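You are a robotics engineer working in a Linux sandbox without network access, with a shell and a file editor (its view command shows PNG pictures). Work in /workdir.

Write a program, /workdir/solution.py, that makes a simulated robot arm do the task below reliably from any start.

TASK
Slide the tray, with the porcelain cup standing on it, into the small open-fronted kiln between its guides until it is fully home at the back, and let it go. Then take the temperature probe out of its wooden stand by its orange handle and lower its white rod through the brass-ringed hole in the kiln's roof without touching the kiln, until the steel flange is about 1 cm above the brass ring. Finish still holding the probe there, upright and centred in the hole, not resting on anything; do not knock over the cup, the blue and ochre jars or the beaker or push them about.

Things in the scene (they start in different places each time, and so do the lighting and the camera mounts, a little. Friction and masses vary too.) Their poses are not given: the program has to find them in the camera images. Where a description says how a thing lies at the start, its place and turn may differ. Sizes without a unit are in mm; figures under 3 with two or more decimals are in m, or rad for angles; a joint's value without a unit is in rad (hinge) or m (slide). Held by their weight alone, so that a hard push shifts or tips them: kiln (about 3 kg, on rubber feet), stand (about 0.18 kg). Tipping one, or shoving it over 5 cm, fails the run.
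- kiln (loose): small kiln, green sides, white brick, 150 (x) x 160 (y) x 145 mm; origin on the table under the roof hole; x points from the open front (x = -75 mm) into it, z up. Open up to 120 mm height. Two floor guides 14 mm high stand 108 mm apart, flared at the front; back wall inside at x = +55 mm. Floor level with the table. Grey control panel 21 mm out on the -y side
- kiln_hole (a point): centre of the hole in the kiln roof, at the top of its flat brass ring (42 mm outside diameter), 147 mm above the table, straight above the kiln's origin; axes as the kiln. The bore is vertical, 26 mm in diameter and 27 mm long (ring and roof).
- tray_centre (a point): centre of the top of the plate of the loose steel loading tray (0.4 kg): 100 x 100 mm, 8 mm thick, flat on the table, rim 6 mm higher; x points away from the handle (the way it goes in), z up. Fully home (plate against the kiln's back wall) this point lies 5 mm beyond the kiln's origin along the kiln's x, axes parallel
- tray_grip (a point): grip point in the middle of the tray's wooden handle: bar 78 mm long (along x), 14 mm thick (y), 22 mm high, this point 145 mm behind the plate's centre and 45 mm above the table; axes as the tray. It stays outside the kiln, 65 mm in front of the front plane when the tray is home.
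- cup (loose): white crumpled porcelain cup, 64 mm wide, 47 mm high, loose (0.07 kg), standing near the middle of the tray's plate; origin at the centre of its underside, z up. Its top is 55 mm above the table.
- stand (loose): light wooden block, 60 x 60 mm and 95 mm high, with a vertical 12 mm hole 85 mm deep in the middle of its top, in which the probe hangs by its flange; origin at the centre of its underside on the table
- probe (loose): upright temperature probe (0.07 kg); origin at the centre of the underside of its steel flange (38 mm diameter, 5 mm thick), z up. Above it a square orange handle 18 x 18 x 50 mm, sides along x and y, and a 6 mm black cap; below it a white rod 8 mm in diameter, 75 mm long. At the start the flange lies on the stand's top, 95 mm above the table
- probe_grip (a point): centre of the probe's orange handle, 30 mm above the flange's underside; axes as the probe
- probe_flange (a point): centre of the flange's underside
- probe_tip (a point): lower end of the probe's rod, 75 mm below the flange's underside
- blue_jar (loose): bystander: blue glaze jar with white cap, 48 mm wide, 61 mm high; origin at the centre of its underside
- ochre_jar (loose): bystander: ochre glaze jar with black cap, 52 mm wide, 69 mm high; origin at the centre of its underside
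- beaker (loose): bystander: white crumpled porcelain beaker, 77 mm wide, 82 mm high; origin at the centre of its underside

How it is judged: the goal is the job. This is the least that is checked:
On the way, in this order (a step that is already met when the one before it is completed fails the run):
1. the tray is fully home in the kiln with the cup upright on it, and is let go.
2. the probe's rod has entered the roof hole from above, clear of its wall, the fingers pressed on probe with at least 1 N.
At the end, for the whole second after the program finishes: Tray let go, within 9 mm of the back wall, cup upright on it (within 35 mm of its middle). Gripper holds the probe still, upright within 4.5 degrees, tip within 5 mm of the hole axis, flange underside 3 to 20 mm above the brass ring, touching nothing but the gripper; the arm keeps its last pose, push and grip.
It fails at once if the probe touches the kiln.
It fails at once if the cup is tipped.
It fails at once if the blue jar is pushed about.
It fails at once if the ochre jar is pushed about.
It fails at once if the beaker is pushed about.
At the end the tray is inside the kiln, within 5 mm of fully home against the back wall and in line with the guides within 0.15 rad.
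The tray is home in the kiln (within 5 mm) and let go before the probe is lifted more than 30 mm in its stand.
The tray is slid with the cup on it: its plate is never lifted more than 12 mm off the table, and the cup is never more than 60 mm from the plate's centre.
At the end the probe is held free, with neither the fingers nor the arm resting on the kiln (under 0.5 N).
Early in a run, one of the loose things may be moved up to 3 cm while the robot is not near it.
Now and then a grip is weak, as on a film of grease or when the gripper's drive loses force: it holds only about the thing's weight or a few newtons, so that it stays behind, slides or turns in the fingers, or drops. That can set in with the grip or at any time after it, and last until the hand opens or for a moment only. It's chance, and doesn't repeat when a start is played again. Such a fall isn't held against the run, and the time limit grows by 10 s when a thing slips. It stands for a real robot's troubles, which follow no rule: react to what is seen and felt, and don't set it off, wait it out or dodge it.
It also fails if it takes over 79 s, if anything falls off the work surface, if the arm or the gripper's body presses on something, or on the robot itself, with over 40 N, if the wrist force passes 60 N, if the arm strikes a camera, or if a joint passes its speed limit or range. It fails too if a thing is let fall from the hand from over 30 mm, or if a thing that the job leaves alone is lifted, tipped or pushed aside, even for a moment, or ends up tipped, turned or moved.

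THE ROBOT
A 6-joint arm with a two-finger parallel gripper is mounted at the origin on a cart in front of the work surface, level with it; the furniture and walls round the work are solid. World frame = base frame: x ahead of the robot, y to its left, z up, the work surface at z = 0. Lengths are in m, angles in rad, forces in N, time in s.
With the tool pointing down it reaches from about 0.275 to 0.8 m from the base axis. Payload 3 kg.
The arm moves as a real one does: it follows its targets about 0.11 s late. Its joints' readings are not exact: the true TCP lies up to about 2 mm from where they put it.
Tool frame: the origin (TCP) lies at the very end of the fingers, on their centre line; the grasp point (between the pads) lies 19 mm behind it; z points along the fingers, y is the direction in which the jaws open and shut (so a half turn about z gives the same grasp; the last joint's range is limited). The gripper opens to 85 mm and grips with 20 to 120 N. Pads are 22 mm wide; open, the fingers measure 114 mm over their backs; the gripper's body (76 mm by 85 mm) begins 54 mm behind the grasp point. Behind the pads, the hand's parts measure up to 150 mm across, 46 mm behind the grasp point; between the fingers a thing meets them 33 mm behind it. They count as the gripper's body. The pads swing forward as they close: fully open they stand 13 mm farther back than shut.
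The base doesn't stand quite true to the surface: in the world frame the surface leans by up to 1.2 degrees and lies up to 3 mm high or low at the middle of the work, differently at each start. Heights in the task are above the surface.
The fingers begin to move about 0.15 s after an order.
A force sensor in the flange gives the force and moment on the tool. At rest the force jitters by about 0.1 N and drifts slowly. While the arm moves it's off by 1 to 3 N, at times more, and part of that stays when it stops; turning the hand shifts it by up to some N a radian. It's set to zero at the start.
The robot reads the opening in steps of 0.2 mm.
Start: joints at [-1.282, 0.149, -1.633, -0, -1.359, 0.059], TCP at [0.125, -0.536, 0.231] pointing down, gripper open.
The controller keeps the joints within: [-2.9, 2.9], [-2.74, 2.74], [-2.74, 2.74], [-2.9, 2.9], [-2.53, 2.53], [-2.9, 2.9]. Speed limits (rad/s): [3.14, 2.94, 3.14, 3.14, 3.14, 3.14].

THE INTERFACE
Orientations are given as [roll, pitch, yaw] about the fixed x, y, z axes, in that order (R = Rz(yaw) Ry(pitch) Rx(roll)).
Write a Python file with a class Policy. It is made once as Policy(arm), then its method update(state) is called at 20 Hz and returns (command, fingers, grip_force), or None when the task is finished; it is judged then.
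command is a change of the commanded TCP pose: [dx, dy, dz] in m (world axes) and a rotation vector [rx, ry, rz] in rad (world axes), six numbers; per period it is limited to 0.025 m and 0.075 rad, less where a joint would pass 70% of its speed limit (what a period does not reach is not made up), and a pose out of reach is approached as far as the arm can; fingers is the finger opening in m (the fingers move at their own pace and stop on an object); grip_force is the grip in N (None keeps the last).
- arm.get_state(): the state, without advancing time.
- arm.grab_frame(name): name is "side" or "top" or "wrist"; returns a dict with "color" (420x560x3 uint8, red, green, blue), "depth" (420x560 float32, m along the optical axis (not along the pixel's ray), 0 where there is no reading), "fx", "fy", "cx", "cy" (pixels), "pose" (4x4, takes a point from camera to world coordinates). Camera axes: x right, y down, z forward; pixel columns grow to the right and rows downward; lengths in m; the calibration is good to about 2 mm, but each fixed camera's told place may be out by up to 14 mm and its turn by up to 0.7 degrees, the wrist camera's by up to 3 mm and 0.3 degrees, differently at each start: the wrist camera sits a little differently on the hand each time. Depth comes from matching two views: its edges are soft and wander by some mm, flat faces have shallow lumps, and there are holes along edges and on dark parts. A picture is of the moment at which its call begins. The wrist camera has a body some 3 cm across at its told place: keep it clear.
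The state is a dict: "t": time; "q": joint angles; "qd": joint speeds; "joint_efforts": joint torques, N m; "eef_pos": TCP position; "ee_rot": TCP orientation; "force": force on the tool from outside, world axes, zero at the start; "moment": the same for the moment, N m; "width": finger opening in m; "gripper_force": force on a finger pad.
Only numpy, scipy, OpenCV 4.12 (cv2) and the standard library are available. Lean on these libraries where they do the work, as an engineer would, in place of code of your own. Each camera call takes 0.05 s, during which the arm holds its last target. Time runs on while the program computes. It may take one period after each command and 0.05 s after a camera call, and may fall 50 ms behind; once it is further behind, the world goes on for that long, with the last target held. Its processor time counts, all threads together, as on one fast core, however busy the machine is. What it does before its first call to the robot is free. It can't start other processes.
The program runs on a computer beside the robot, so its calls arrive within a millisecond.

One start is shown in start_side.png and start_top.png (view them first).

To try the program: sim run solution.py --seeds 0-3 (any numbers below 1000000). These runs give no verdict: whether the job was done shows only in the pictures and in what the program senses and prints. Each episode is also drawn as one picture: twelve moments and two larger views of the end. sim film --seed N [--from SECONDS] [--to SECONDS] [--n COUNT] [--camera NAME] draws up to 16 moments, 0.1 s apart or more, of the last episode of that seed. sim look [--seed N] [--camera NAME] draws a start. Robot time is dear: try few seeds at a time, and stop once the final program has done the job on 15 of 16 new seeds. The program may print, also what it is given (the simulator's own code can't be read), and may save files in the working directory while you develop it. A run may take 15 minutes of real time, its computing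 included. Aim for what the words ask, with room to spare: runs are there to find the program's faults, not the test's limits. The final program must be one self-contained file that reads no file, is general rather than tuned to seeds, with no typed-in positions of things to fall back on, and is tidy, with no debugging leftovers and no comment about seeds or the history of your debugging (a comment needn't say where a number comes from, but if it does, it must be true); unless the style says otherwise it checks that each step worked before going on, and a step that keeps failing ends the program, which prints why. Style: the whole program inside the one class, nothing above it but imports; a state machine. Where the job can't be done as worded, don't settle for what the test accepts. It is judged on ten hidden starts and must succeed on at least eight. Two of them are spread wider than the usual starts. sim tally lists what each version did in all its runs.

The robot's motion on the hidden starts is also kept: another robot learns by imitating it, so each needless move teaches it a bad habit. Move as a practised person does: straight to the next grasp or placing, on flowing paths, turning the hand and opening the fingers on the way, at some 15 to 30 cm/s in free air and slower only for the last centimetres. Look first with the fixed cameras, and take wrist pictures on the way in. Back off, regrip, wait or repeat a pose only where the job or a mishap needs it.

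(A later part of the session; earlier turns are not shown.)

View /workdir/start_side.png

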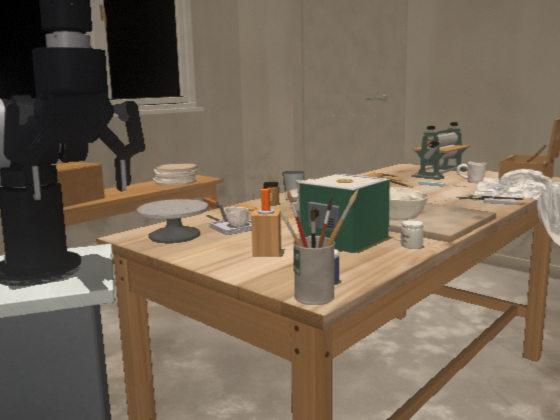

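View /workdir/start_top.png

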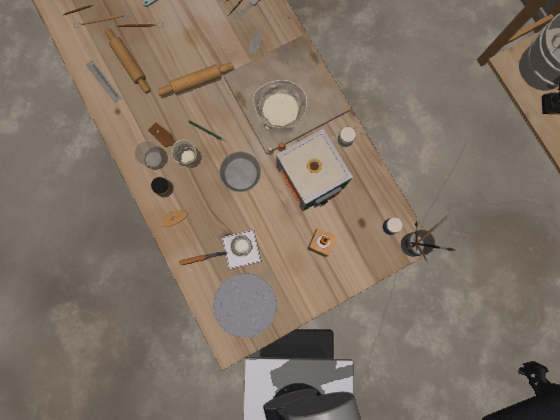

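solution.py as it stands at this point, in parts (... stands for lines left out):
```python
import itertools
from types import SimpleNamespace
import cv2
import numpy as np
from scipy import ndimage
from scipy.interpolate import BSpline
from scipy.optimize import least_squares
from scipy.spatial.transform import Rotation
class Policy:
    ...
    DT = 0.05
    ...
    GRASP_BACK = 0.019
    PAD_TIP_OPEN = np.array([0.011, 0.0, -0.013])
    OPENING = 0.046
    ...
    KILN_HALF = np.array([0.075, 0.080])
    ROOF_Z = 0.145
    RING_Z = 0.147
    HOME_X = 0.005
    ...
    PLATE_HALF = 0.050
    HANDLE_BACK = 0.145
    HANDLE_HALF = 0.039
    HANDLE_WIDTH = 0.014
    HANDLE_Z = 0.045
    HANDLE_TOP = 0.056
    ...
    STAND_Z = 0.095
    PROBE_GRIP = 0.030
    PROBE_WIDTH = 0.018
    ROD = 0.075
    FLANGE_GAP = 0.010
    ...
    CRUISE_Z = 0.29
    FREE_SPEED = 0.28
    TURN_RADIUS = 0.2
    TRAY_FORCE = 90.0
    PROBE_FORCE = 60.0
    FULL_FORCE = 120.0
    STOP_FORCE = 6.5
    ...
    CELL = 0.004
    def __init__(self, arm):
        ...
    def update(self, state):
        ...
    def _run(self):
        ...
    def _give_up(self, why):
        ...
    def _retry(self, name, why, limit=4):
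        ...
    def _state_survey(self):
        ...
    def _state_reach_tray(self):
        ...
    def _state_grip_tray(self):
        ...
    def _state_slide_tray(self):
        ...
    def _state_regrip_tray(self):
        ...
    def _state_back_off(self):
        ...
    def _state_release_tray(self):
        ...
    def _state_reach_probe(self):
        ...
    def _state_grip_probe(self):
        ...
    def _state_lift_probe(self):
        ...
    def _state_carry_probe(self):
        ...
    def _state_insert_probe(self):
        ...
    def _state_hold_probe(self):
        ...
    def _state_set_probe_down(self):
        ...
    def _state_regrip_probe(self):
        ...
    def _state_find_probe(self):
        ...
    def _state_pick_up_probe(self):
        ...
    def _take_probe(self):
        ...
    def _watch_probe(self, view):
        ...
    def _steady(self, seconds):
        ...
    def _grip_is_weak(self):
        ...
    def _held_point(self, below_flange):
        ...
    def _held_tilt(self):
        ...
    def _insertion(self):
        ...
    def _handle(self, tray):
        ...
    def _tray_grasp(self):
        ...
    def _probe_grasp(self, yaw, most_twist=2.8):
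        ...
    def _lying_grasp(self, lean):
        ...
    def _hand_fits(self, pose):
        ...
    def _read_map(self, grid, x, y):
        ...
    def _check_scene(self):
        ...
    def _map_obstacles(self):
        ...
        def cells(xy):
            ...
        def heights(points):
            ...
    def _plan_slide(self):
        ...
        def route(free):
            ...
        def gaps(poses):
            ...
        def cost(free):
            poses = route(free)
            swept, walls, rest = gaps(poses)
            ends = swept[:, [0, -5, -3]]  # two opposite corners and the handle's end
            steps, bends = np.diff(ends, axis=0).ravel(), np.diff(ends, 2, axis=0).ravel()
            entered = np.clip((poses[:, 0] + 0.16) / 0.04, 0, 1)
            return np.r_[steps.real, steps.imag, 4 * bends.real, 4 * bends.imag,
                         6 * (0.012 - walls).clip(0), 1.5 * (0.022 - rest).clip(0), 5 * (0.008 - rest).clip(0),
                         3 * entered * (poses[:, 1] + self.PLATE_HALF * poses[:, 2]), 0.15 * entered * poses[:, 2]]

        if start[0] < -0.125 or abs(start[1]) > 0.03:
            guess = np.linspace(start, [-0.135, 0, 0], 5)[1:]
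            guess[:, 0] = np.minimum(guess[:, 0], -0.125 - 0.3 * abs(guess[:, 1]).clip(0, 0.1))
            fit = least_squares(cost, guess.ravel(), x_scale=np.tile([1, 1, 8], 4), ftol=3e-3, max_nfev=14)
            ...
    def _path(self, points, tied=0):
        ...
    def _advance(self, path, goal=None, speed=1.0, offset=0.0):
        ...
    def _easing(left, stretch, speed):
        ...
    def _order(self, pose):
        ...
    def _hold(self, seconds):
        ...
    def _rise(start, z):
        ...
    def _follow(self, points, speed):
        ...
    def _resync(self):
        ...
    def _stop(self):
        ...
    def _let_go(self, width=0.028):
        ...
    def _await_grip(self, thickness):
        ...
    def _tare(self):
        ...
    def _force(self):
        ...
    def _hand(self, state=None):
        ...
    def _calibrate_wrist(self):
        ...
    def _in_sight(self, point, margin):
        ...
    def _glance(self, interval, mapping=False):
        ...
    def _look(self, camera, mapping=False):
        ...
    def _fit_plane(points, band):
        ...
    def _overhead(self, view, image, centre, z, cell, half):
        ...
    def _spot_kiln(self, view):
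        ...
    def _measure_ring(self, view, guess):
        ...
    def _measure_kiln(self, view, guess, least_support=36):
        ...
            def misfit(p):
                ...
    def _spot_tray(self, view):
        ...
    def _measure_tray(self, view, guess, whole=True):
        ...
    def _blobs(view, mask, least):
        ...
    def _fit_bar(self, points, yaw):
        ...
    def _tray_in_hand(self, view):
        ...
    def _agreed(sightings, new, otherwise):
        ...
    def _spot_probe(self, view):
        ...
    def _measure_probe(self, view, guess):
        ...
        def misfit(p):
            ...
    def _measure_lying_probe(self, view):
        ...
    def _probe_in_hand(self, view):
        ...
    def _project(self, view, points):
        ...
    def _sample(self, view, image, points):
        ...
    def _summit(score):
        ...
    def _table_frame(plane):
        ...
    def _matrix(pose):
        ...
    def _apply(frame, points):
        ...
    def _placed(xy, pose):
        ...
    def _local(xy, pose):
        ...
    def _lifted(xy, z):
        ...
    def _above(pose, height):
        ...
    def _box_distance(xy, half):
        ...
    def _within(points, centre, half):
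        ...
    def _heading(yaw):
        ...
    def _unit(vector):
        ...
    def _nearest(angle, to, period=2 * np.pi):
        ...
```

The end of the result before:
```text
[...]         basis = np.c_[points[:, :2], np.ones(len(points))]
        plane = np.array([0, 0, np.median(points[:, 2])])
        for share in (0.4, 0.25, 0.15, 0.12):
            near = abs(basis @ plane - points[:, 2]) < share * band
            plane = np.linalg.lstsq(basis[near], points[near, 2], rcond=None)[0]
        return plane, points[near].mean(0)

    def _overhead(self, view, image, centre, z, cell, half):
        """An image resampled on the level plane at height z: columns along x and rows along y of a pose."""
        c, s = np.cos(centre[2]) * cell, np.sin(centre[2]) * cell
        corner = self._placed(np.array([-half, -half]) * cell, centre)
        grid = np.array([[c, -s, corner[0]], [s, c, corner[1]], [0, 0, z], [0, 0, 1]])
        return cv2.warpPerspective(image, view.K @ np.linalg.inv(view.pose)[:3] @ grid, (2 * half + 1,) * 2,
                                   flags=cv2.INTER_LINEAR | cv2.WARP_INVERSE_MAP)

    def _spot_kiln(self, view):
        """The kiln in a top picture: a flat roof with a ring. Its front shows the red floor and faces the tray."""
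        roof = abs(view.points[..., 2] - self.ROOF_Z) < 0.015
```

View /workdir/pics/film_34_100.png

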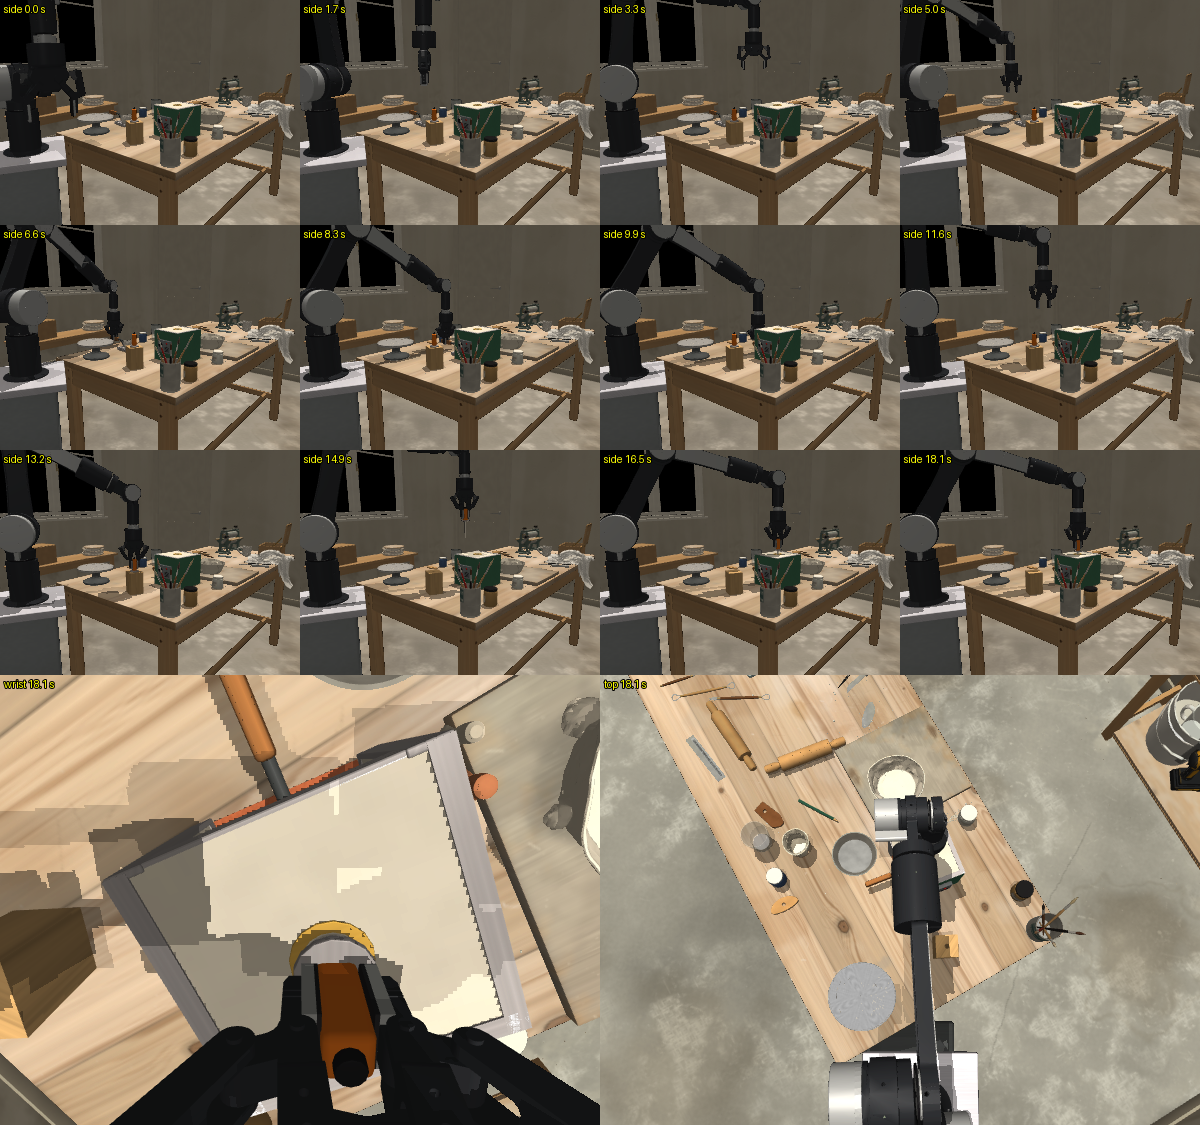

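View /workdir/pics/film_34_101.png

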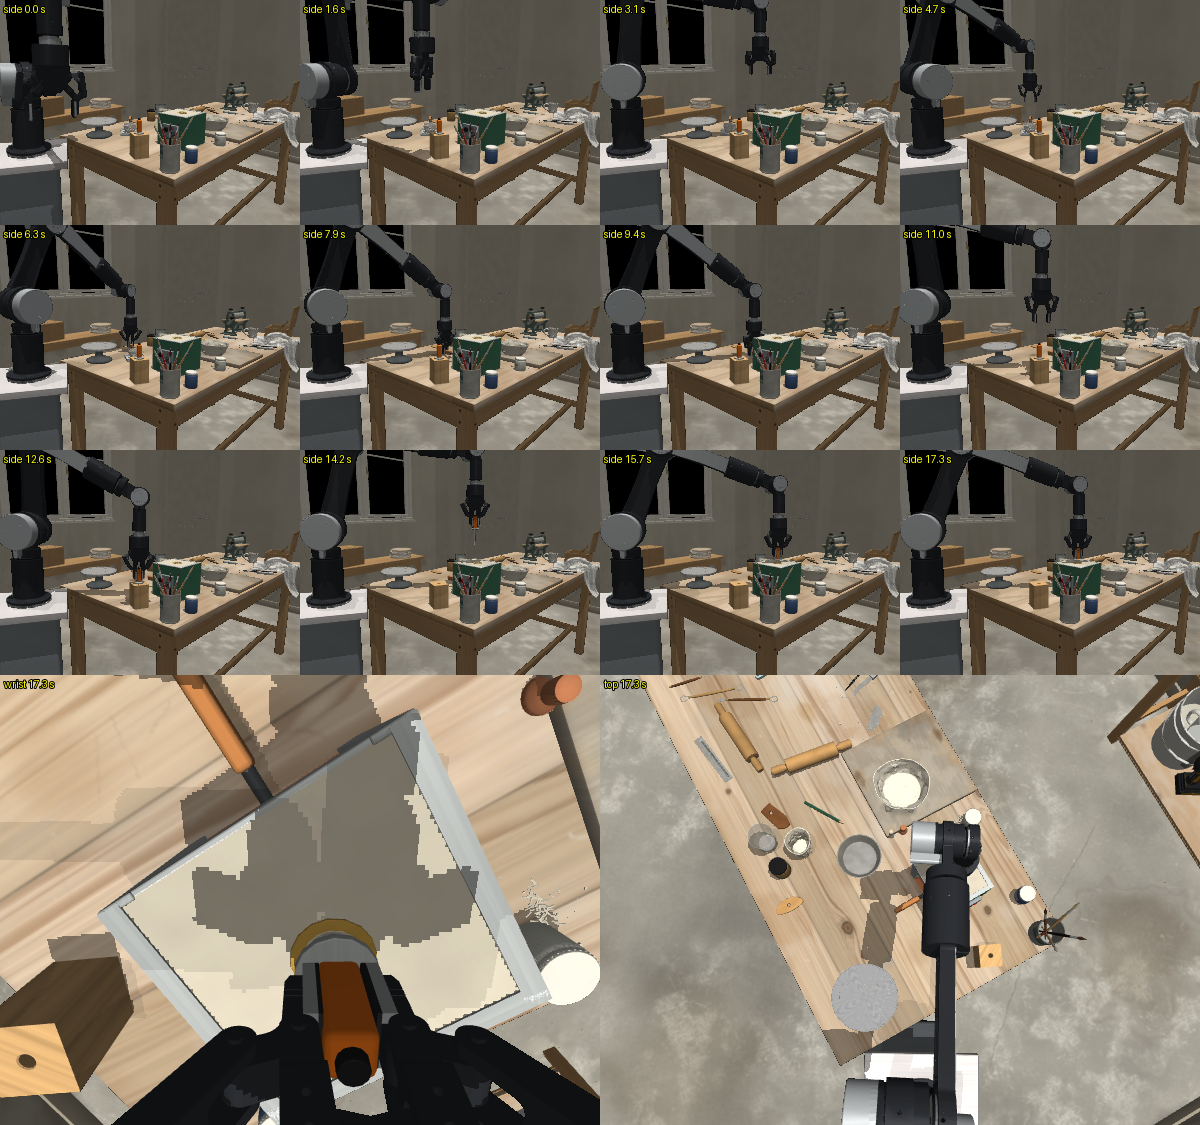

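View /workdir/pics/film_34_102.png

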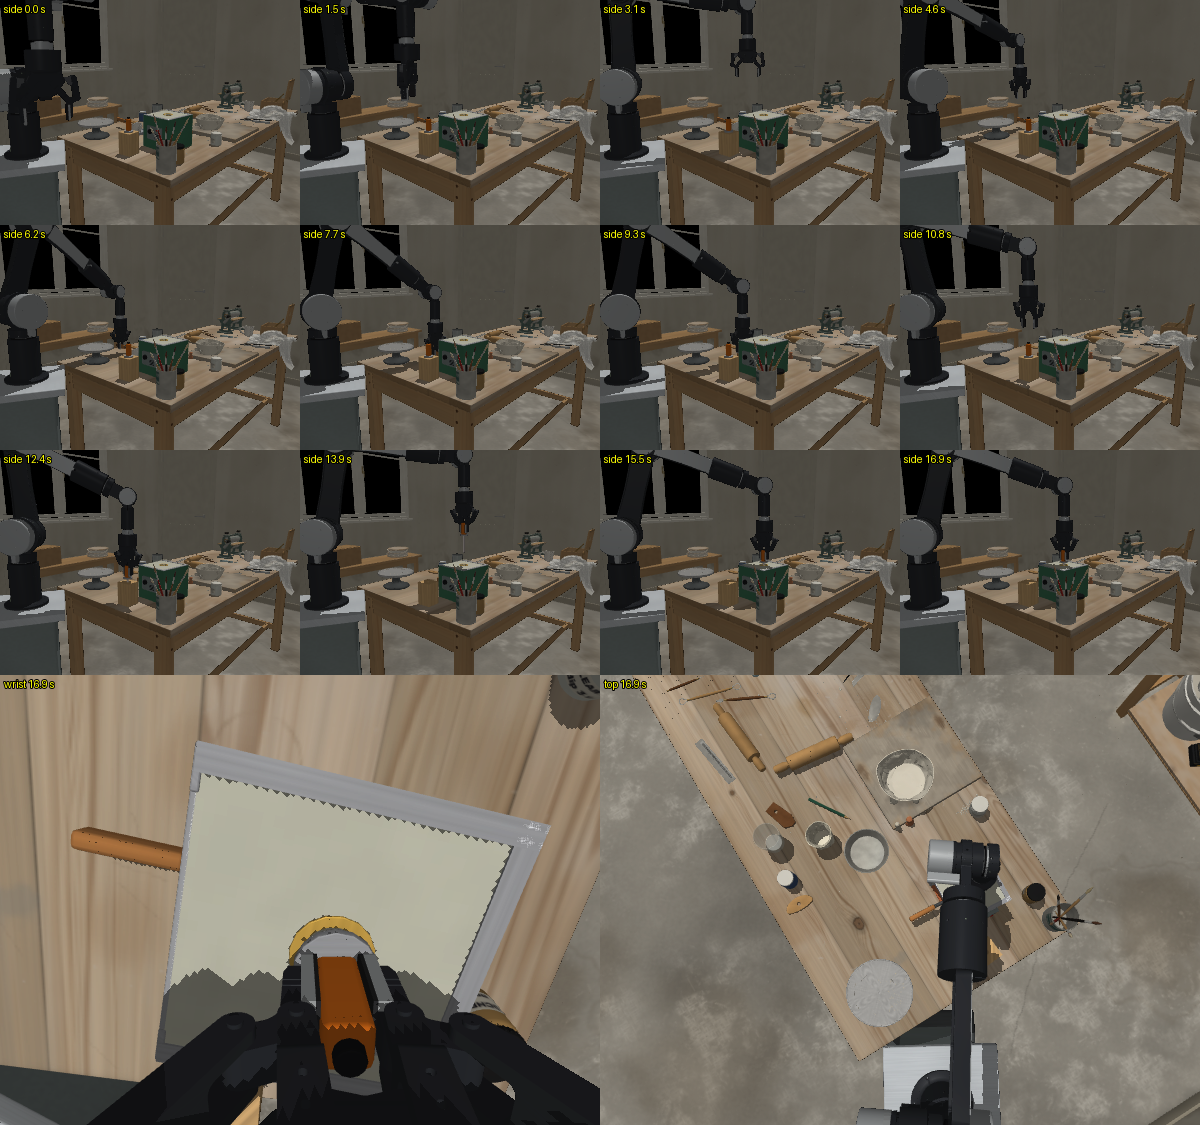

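```bash
cd /workdir && sim film --seed 100 --from 5.5 --to 11.5 --n 16 --camera wrist; cat dev/h.py; cat dev/fault.py; cat dev/drop.py
```

```text
picture: /workdir/pics/part_0_100.png
import numpy as np, pickle, time, os
_ns={}
exec(open('/workdir/solution.py').read(),_ns)
np.set_printoptions(precision=4,suppress=True,linewidth=200)
class Rec:
    def __init__(s,arm,p): s.arm=arm; s.p=p; s.fr=[]
    def get_state(s): return s.arm.get_state()
    def grab_frame(s,n):
        st=s.arm.get_state(); f=s.arm.grab_frame(n); s.fr.append(dict(f,st=st,n=n,name=s.p.name,plane=s.p.plane.copy(),shift=s.p.camera_shift.copy())); return f
class Policy(_ns['Policy']):
    def __init__(s,arm):
        s.name='';s.rec=Rec(arm,s); super().__init__(s.rec); s.log=[]; s.lines=[]
    def _enter(s,n): s.name=n; s._note('STATE',n)
    def _note(s,*a): s.lines.append('%.2f '%s.state['t']+' '.join(str(x) for x in a))
    def update(s,st):
        try: r=super().update(st)
        except Exception:
            import traceback; print(traceback.format_exc()); r=None
        s.log.append((st,s.name,s.pose.copy(),s.sent_pos.copy(),s.opening))
        if r is None:
            for n in ('wrist','side','top'): s.rec.grab_frame(n)
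            fn='data/run_%d'%(time.time_ns()//1000%10**11)
            for i,f in enumerate(s.rec.fr):
                f['depth']=np.round(f['depth'].clip(0,3)*20000).astype('uint16'); pickle.dump(f,open(fn+'_f%03d.pkl'%i,'wb'))
            pickle.dump(dict(log=s.log,kiln=getattr(s,'kiln',None),plane=s.plane),open(fn+'.pkl','wb'))
            open(fn+'.txt','w').write('\n'.join(s.lines)+'\n'); print(fn,'end',st['t'],s.name)
            print('\n'.join(l for l in s.lines if ' !' in l))
            L=[l for l in s.log if l[1]=='slide_tray']
            if L:
                z=np.array([l[0]['eef_pos'][2]-(l[0]['eef_pos'][0]-.5)*s.plane[0]-l[0]['eef_pos'][1]*s.plane[1] for l in L]);print('lift %.1f Fz max %.0f'%((z-z[0]).max()*1e3,max(l[0]['force'][2] for l in L)))
            print('min g',{n:round(min(l[0]['gripper_force'] for l in s.log if l[1]==n)) for n in set(l[1] for l in s.log) if n[:4] in ('slid','lift','carr','inse','hold')})
        return r
_h={}
exec(open('/workdir/dev/h.py').read(),_h)
import numpy as np
class Policy(_h['Policy']):
    spoiled=False; n=None; m=None
    def _check_scene(s):
        super()._check_scene()
        if not s.spoiled: s.spoiled=True; s.kiln=np.r_[s._placed(np.array([0,.02]),s.kiln),s.kiln[2]]; print('KILN SPOILED')
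    def update(s,st):
        r=super().update(st)
        if r is None: return r
        if s.n is None and s.name=='slide_tray' and s.tries and s._local(s.pose[:2],s.kiln)[0]>-.22: s.n=st['t']; print('TRAY SLIP',st['t'])
        if s.n is not None and st['t']-s.n<.3 and s.name=='slide_tray': return r[0],0.0145,r[2]
        if s.m is None and s.name=='lift_probe' and s.path.gone>.03: s.m=st['t']; print('PROBE SLIP',st['t'])
        if s.m is not None and st['t']-s.m<.25 and s.name in('lift_probe','set_probe_down'): return r[0],0.0185,r[2]
        return r
_h={}
exec(open('/workdir/dev/h.py').read(),_h)
import numpy as np
class Policy(_h['Policy']):
    n=None
    def update(s,st):
        if s.n is None and s.name=='carry_probe' and s.path.gone>0.17: s.n=0; s.p0=s.pose.copy(); print('DROP',st['t'])
        if s.n is not None and s.n<54:
            s.n+=1; s.state=st
            u=min(s.n/30,1);u=u*u*(3-2*u)
            r=s._order(s.p0+np.array([0.06,0.27,-0.185*u**4,0,0.9*u**3])*u)
            return r[0],(0.045 if 35<s.n<44 else 0.0),r[2]
        return super().update(st)
```

View /workdir/pics/part_0_100.png

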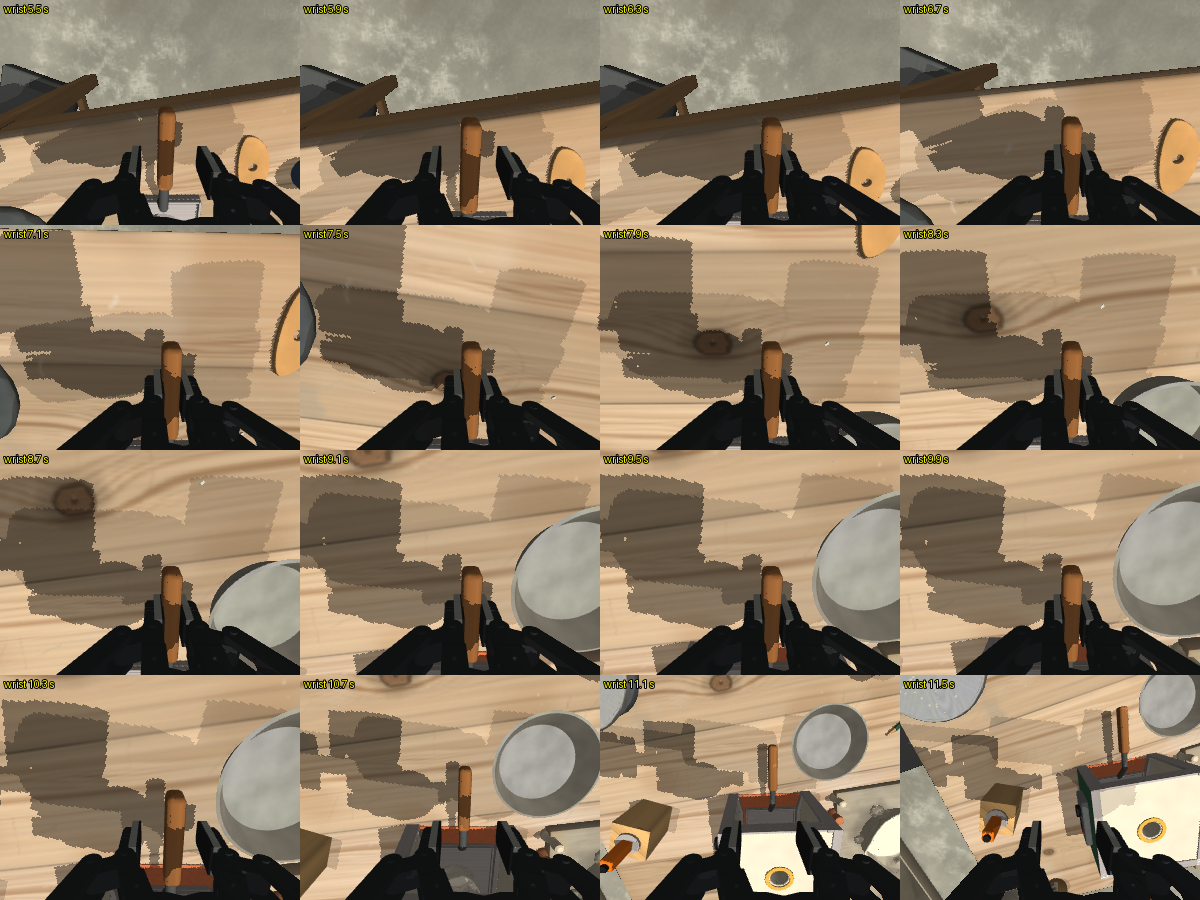

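```bash
cd /workdir && ls -t data/run_*.txt | head -30; cat dev/u.py; cat dev/off.py; cat dev/sp.py; cat dev/z.py; sim tally | tail -15
```

```text
data/run_18049271297.txt
data/run_17887097687.txt
data/run_17785202391.txt
data/run_17652594182.txt
data/run_17458504877.txt
data/run_17313404142.txt
data/run_17030208894.txt
data/run_16971025180.txt
data/run_16800258738.txt
data/run_16472548108.txt
data/run_16471473095.txt
data/run_16469750892.txt
data/run_16465237611.txt
data/run_16187768106.txt
data/run_16180452837.txt
data/run_16177762811.txt
data/run_15915631457.txt
import numpy as np, cv2, pickle, glob
np.set_printoptions(precision=4,suppress=True,linewidth=160)
def cloud(f):
    d=f['depth'];v,u=np.mgrid[:420,:560]
    P=np.stack([(u-f['cx'])/f['fx']*d,(v-f['cy'])/f['fy']*d,d],-1)
    return P@f['pose'][:3,:3].T+f['pose'][:3,3]
def hm(z,lo=-.01,hi=.16):
    return cv2.applyColorMap(np.clip((z-lo)/(hi-lo)*255,0,255).astype(np.uint8),cv2.COLORMAP_TURBO)
def caps(): return [pickle.load(open(f,'rb')) for f in sorted(glob.glob('/workdir/data/cap_*'))]
def runs(): return sorted(f[:-4] for f in glob.glob('/workdir/data/run_*.txt'))
def load(r):
    d=pickle.load(open(r+'.pkl','rb'));d['fr']=[]
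    for fn in sorted(glob.glob(r+'_f*.pkl')):
        f=pickle.load(open(fn,'rb'));f['depth']=np.where(f['depth']<60000,f['depth']/20000,0).astype('f');d['fr'].append(f)
    return d
def grid(o,n,fn='/workdir/m.png'):
    o=list(o)+[o[0]*0]*(-len(o)%n);cv2.imwrite(fn,np.vstack([np.hstack(o[i:i+n]) for i in range(0,len(o),n)]))
from u import *
import sys,time; sys.path.insert(0,'/workdir')
from solution import Policy
class Arm:
    def __init__(s): s.f=None
    def get_state(s): return s.st
    def grab_frame(s,n): return s.f[n]
class P(Policy):
    def _note(s,*a): print('   ',*a)
def mk(c):
    a=Arm();a.f=c;a.st=c['st'];p=P(a);p.state=a.st;return p
if __name__=='__main__':
  for c in caps():
    p=mk(c);t=time.process_time();p._calibrate_wrist();v=p._look('top');t1=time.process_time()
    k=p._spot_kiln(v);t2=time.process_time();tr=p._spot_tray(v);t3=time.process_time();pr=p._spot_probe(v)
    print(k,tr,pr,np.diff([t,t1,t2,t3,time.process_time()]))
    p.top_kiln=p.kiln=k;p.top_tray=p.tray=tr;p.top_view=v;p.top_shift=np.zeros(2)
    t=time.process_time();p._map_obstacles();t1=time.process_time();p._plan_slide();print(t1-t,time.process_time()-t1)
  fr,log=pickle.load(open('../data/fly.pkl','rb'))
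  p=mk(caps()[0]);p._calibrate_wrist();v=p._look('top');k=p._spot_kiln(v);tr=p._spot_tray(v);pr=p._spot_probe(v)
  for i in (1,2,3,4,5,6,8,9,10):
    p.arm.f={'wrist':fr[i]};p.arm.st=fr[i]['st'];t=time.process_time();v=p._look('wrist',i<7);t1=time.process_time()
    print(i,p.plane,p._measure_kiln(v,k),time.process_time()-t1,p._measure_tray(v,tr),p._measure_probe(v,pr),t1-t,time.process_time()-t1)
def views(d,pred=lambda f:True):
    p=mk({'st':d['fr'][0]['st']})
    for f in d['fr']:
        p.plane=f['plane'].copy();p.camera_shift=f['shift'];p.arm.st=p.state=f['st'];p.arm.f={f['n']:f}
        v=p._look(f['n']);v.t=f['st']['t'];v.f=f
        if pred(f): yield p,v
from u import *
import sys
o=[]
for r in [r for r in runs() if any(k in r for k in sys.argv[1:])]:
    L=pickle.load(open(r+'.pkl','rb'))['log'];t=np.array([l[0]['t'] for l in L]);p=np.array([l[0]['eef_pos'] for l in L]);y=np.unwrap([l[0]['ee_rot'][2] for l in L])
    v=np.linalg.norm(np.diff(p,axis=0),axis=1)/np.diff(t);w=np.diff(y)/np.diff(t);im=np.full((450,1800,3),255,'uint8')
    for g in (0,.1,.2,.3): cv2.line(im,(0,int(380-g*1000)),(1800,int(380-g*1000)),(200,200,200))
    for s,c,tt in ((v,(200,0,0),t[1:]),(w*.1,(0,0,200),t[1:]),(p[:,2],(0,150,0),t)): cv2.polylines(im,[np.c_[tt*95,380-s*1000].astype(int)],False,c,2)
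    for a,b in zip(L,L[1:]):
        if a[1]!=b[1]: cv2.putText(im,'|'+b[1][:8],(int(b[0]['t']*95),440-15*(hash(b[1])%3)),0,.45,(0,0,0))
    o.append(im)
grid(o,1)
from off import *
from scipy.spatial.transform import Rotation as R
rng=np.random.default_rng(0);C=caps()
for c in C:
    p=mk(c);p._calibrate_wrist();v=p._look('top');p.tray=p._spot_tray(v);print(p._spot_kiln(v),p.tray,p._spot_probe(v)[:2],p.plane)
c=C[1];p=mk(c);p._calibrate_wrist();v=p._look('top');p.tray=p._spot_tray(v);p.kiln=p._spot_kiln(v);p.probe=p._spot_probe(v)
from types import SimpleNamespace as S
p.first=S(view=v,own=(p.kiln,p.tray));p.top_shift=np.zeros(2);p.wrist_points=[np.zeros((0,3))];p._map_obstacles()
side=np.linspace(-.05,.05,21);O=np.array([(x,y) for x in side for y in side if max(abs(x),abs(y))>.0499]+[(-.18,0),(-.145,.03),(-.145,-.03)])
def gap(q):
    w=p._placed(O,q);l=p._local(w,p.kiln);return p._box_distance(np.c_[l[:,0],abs(l[:,1])-.072],[.076,.01]).min(),p._read_map(p.clearance,*w.T).min(),p._box_distance(l,p.KILN_HALF).min()
res=[];sight=[]
while len(res)<150:
    p.kiln=np.r_[rng.uniform(.59,.75),rng.uniform(-.2,.0),np.radians(rng.uniform(-82,-38))]
    p.tray=np.r_[rng.uniform(.41,.61),rng.uniform(0,.28),np.radians(rng.uniform(-135,-50))]
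    g=gap(p.tray)
    if g[2]<.012 or g[1]<.005 or min(gap(np.r_[p._placed(np.array([x,0]),p.kiln),p.kiln[2]])[1] for x in (-.11,-.07,0))<.002: continue
    t=time.process_time();r=p._plan_slide();t=time.process_time()-t;G=np.array([gap(q) for q in r]);l=p._local(r[:,:2],p.kiln)
    res.append(np.r_[G[:,0].min(),G[:,1].min(),t,p._local(p.tray[:2],p.kiln),p.tray[2]-p.kiln[2]])
    # kinematic dry run of the first sweep
    q=mk(c);q.mount,q.wrist_K=p.mount,p.wrist_K;q.kiln,q.tray,q.probe=p.kiln,p.tray,p.probe;st=dict(c['st']);q.state=st
    q.sent_pos=np.array(st['eef_pos']);q.sent_rot=R.from_euler('xyz',st['ee_rot']).as_matrix();q.pose=np.r_[q.sent_pos,st['ee_rot'][2],0];n=[0,0]
    def look(*a): st['t']+=.05;return 1
    def mk_(v,g): n[0]+=1;return g
    def mt(v,g): n[1]+=1;return g
    q._look=look;q._measure_kiln=mk_;q._measure_tray=mt;q._measure_probe=lambda *a:None;H=[(st['eef_pos'],st['ee_rot'])]*3;q._retry=lambda *a:'done'
    for _ in q._state_reach_tray():
        H.append((q.sent_pos,R.from_matrix(q.sent_rot).as_euler('xyz')));st['eef_pos'],st['ee_rot']=H[-3];st['t']+=.05
    sight.append(n)
res=np.array(res);print(np.percentile(res[:,:3],[0,3,10,50,100],axis=0));print(res[(res[:,0]<.006)|(res[:,1]<0)]);s=np.array(sight);print(np.bincount(s[:,0]),np.bincount(s[:,1]))
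version 1, dev/cap.py: 12 runs, on seeds 0-11; peak wrist force 0 N, highest fall 0 mm, largest shift of a thing to be left alone 0 mm
version 2, dev/fly.py: 1 runs, on seeds 0; peak wrist force 1 N, highest fall 0 mm, largest shift of a thing to be left alone 0 mm
version 3, dev/h.py: 1 runs, on seeds 0; peak wrist force 17 N, highest fall 0 mm, largest shift of a thing to be left alone 0 mm
version 4, dev/h.py: 4 runs, on seeds 1-3; peak wrist force 20 N, highest fall 0 mm, largest shift of a thing to be left alone 0 mm
version 5, dev/h.py: 5 runs, on seeds 4-7,11; peak wrist force 17 N, highest fall 0 mm, largest shift of a thing to be left alone 0 mm
version 6, dev/drop.py: 1 runs, on seeds 8; peak wrist force 12 N, highest fall 139 mm, largest shift of a thing to be left alone 0 mm
version 7, dev/drop.py: 3 runs, on seeds 9-10; peak wrist force 26 N, highest fall 78 mm, largest shift of a thing to be left alone 0 mm
version 8, dev/fault.py: 2 runs, on seeds 11-12; peak wrist force 17 N, highest fall 0 mm, largest shift of a thing to be left alone 0 mm
version 9, dev/drop.py: 1 runs, on seeds 10; peak wrist force 18 N, highest fall 13 mm, largest shift of a thing to be left alone 0 mm
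version 10, dev/drop.py: 1 runs, on seeds 10; peak wrist force 17 N, highest fall 24 mm, largest shift of a thing to be left alone 0 mm
version 11, solution.py as it stands: 3 runs, on seeds 100-102; peak wrist force 18 N, highest fall 0 mm, largest shift of a thing to be left alone 0 mm
```

```bash
cd /workdir/dev && cat > c.py <<'E'
from off import *
o=[]
for r in runs()[4:]:
    d=load(r); k=d['kiln']
    n=0
    for p,v in views(d,lambda f:f['name']=='reach_probe'):
        n+=1
        if n>2: break
        P=v.points; l=p._local(P[...,:2],k)-[.005,0]
        m=(abs(l)<.045).all(-1)&(P[...,2]>.02)&(P[...,2]<.1)
        q=np.c_[l[m],P[m][:,2]]
        print(r[-5:],n,'hand z %.3f'%v.hand[2,3],m.sum(), np.percentile(q,[2,50,98],axis=0).T.round(3).tolist() if m.sum() else '')
        if n==1: 
            im=v.colour[...,::-1].copy(); im[m]=im[m]//2+np.array([0,0,120],'uint8'); o.append(im[210:,140:420])
grid(o,5)
E
python3 c.py
```

View /workdir/m.png

```text
37611 1 hand z 0.043 0 
37611 2 hand z 0.217 382 [[-0.044, -0.036, -0.024], [-0.04, 0.004, 0.036], [0.021, 0.035, 0.059]]
50892 1 hand z 0.037 0 
50892 2 hand z 0.230 81 [[0.017, 0.034, 0.044], [0.009, 0.024, 0.036], [0.057, 0.074, 0.099]]
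73095 1 hand z 0.048 0 
73095 2 hand z 0.233 421 [[-0.045, -0.028, -0.015], [-0.045, -0.004, 0.038], [0.02, 0.03, 0.069]]
48108 1 hand z 0.050 0 
48108 2 hand z 0.234 152 [[-0.044, -0.029, -0.023], [-0.041, -0.005, 0.042], [0.02, 0.029, 0.058]]
58738 1 hand z 0.045 0 
58738 2 hand z 0.238 49 [[0.023, 0.036, 0.045], [0.02, 0.034, 0.043], [0.062, 0.078, 0.099]]
25180 1 hand z 0.046 0 
25180 2 hand z 0.229 708 [[-0.044, -0.035, -0.014], [-0.032, -0.005, 0.022], [0.021, 0.043, 0.069]]
08894 1 hand z 0.048 0 
08894 2 hand z 0.232 405 [[-0.044, -0.028, -0.014], [-0.044, -0.0, 0.041], [0.02, 0.032, 0.066]]
04142 1 hand z 0.048 0 
04142 2 hand z 0.228 430 [[-0.043, -0.028, -0.014], [-0.044, 0.003, 0.037], [0.02, 0.035, 0.062]]
04877 1 hand z 0.037 0 
94182 1 hand z 0.048 0 
94182 2 hand z 0.228 401 [[-0.044, -0.027, -0.013], [-0.039, 0.003, 0.039], [0.02, 0.034, 0.061]]
02391 1 hand z 0.035 0 
02391 2 hand z 0.230 54 [[0.012, 0.03, 0.045], [0.013, 0.033, 0.043], [0.047, 0.067, 0.098]]
97687 1 hand z 0.034 0 
97687 2 hand z 0.231 56 [[0.014, 0.032, 0.044], [0.007, 0.027, 0.044], [0.038, 0.066, 0.099]]
71297 1 hand z 0.048 0 
71297 2 hand z 0.236 318 [[-0.045, -0.029, -0.018], [-0.044, 0.001, 0.041], [0.02, 0.031, 0.066]]
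```

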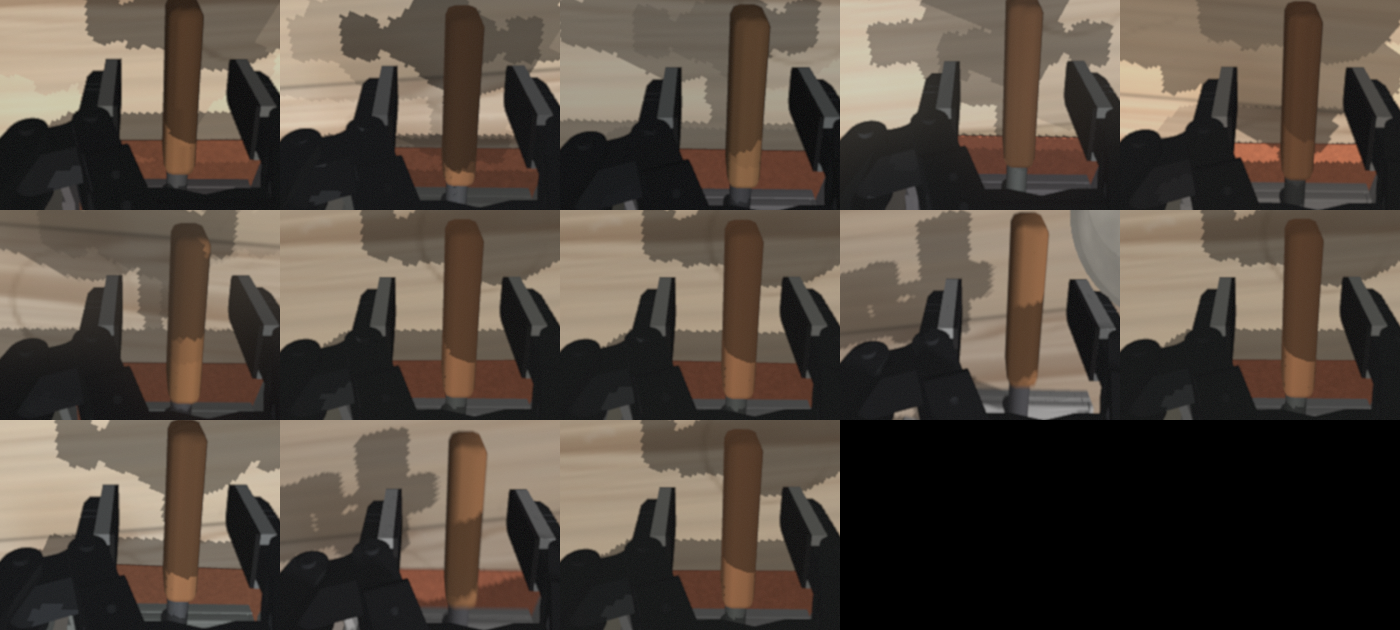

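```bash
cd /workdir/dev && sed -e '/# kinematic dry run/,/sight.append/d' -e 's/;s=np.array(sight).*//' z.py > z2.py && python3 z2.py | tail -18 && cp ../solution.py /tmp/keep.py && mkdir -p /tmp/alt && sed 's/ftol=3e-3, max_nfev=14/ftol=1e-5, max_nfev=100/' ../solution.py > /tmp/alt/solution.py && sed "s#'/workdir')#'/tmp/alt')#" off.py > off2.py && sed 's/from off /from off2 /' z2.py > z3.py && python3 z3.py | tail -16
```

```text
[ 0.6946 -0.0377  5.1552] [ 0.5722  0.0874 -1.6755] [ 0.4712 -0.1146] [ 0.0226  0.0173 -0.0149]
[ 0.7214 -0.0567  5.3073] [ 0.4818  0.1992 -1.1868] [ 0.4793 -0.0347] [-0.0066 -0.0086  0.0047]
[ 0.6647 -0.0528  5.0906] [ 0.4628  0.2132 -1.8151] [ 0.4725 -0.1309] [ 0.0057 -0.0072 -0.0024]
[ 0.6521 -0.1139  5.122 ] [ 0.47    0.0484 -1.5359] [ 0.4245 -0.102 ] [-0.0105  0.0171  0.0038]
[[ 0.0094 -0.0175  0.0124]
 [ 0.0107 -0.0065  0.0133]
 [ 0.011   0.0069  0.0149]
 [ 0.0115  0.0209  0.02  ]
 [ 0.012   0.0544  0.059 ]]
[[ 0.0114 -0.0027  0.0175 -0.283  -0.0055 -1.0624]
 [ 0.0113 -0.0104  0.0256 -0.3167  0.1785 -1.3075]
 [ 0.011  -0.0175  0.0202 -0.3853  0.1361 -1.6582]
 [ 0.0113 -0.004   0.0184 -0.3941  0.1486 -1.0599]
 [ 0.0118 -0.0135  0.02   -0.2213 -0.0444 -0.6022]
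 [ 0.0115 -0.0009  0.0216 -0.2096 -0.0903 -0.994 ]
 [ 0.0119 -0.0145  0.0188 -0.2165 -0.0346 -0.067 ]
 [ 0.0114 -0.0056  0.0226 -0.2185 -0.1164 -0.4352]
 [ 0.0112 -0.0074  0.0155 -0.2891 -0.1289 -1.0036]]
[ 0.6647 -0.0528  5.0906] [ 0.4628  0.2132 -1.8151] [ 0.4725 -0.1309] [ 0.0057 -0.0072 -0.0024]
[ 0.6521 -0.1139  5.122 ] [ 0.47    0.0484 -1.5359] [ 0.4245 -0.102 ] [-0.0105  0.0171  0.0038]
[[ 0.0094 -0.0175  0.0172]
 [ 0.0107 -0.0065  0.0189]
 [ 0.011   0.0069  0.0216]
 [ 0.0115  0.0209  0.0349]
 [ 0.012   0.0544  0.1079]]
[[ 0.0114 -0.0027  0.0287 -0.283  -0.0055 -1.0624]
 [ 0.0113 -0.0104  0.0379 -0.3167  0.1785 -1.3075]
 [ 0.011  -0.0175  0.0328 -0.3853  0.1361 -1.6582]
 [ 0.0113 -0.004   0.0255 -0.3941  0.1486 -1.0599]
 [ 0.0118 -0.0135  0.0317 -0.2213 -0.0444 -0.6022]
 [ 0.0115 -0.0009  0.0461 -0.2096 -0.0903 -0.994 ]
 [ 0.0119 -0.0145  0.0267 -0.2165 -0.0346 -0.067 ]
 [ 0.0115 -0.0056  0.0418 -0.2185 -0.1164 -0.4352]
 [ 0.0113 -0.0074  0.0439 -0.2891 -0.1289 -1.0036]]
```

```bash
cd /workdir/dev && cat >> z2.py <<'E'
E
sed -i 's/^    res.append(np.r_\[G/    if G[:,1].min()<0: bad.append((p.kiln.copy(),p.tray.copy(),r))\n    res.append(np.r_[G/; s/^res=\[\];sight=\[\]/res=[];bad=[]/' z2.py && cat >> z2.py <<'E'
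o=[]
def px(w): return np.round(np.c_[(0.35-w[:,1])*700,(0.85-w[:,0])*700]).astype(int)
for k,t,r in bad:
    v,u=np.mgrid[:400,:440];im=np.repeat((np.where(p._read_map(p.clearance,.85-v/700,.35-u/700)<0,60,235))[...,None],3,2).astype('uint8')
    sq=np.array([(1,1),(1,-1),(-1,-1),(-1,1)])
    cv2.polylines(im,[px(p._placed(sq*p.KILN_HALF,k))],True,(0,130,0),2)
    for q in r[::3]:
        cv2.polylines(im,[px(p._placed(sq*.05,q))],True,(200,0,0),1);cv2.polylines(im,[px(p._placed(np.array([[-.05,0],[-.18,0]]),q))],False,(0,0,200),1)
    o.append(im)
grid(o,3)
E
python3 z2.py >/dev/null
```

View /workdir/m.png

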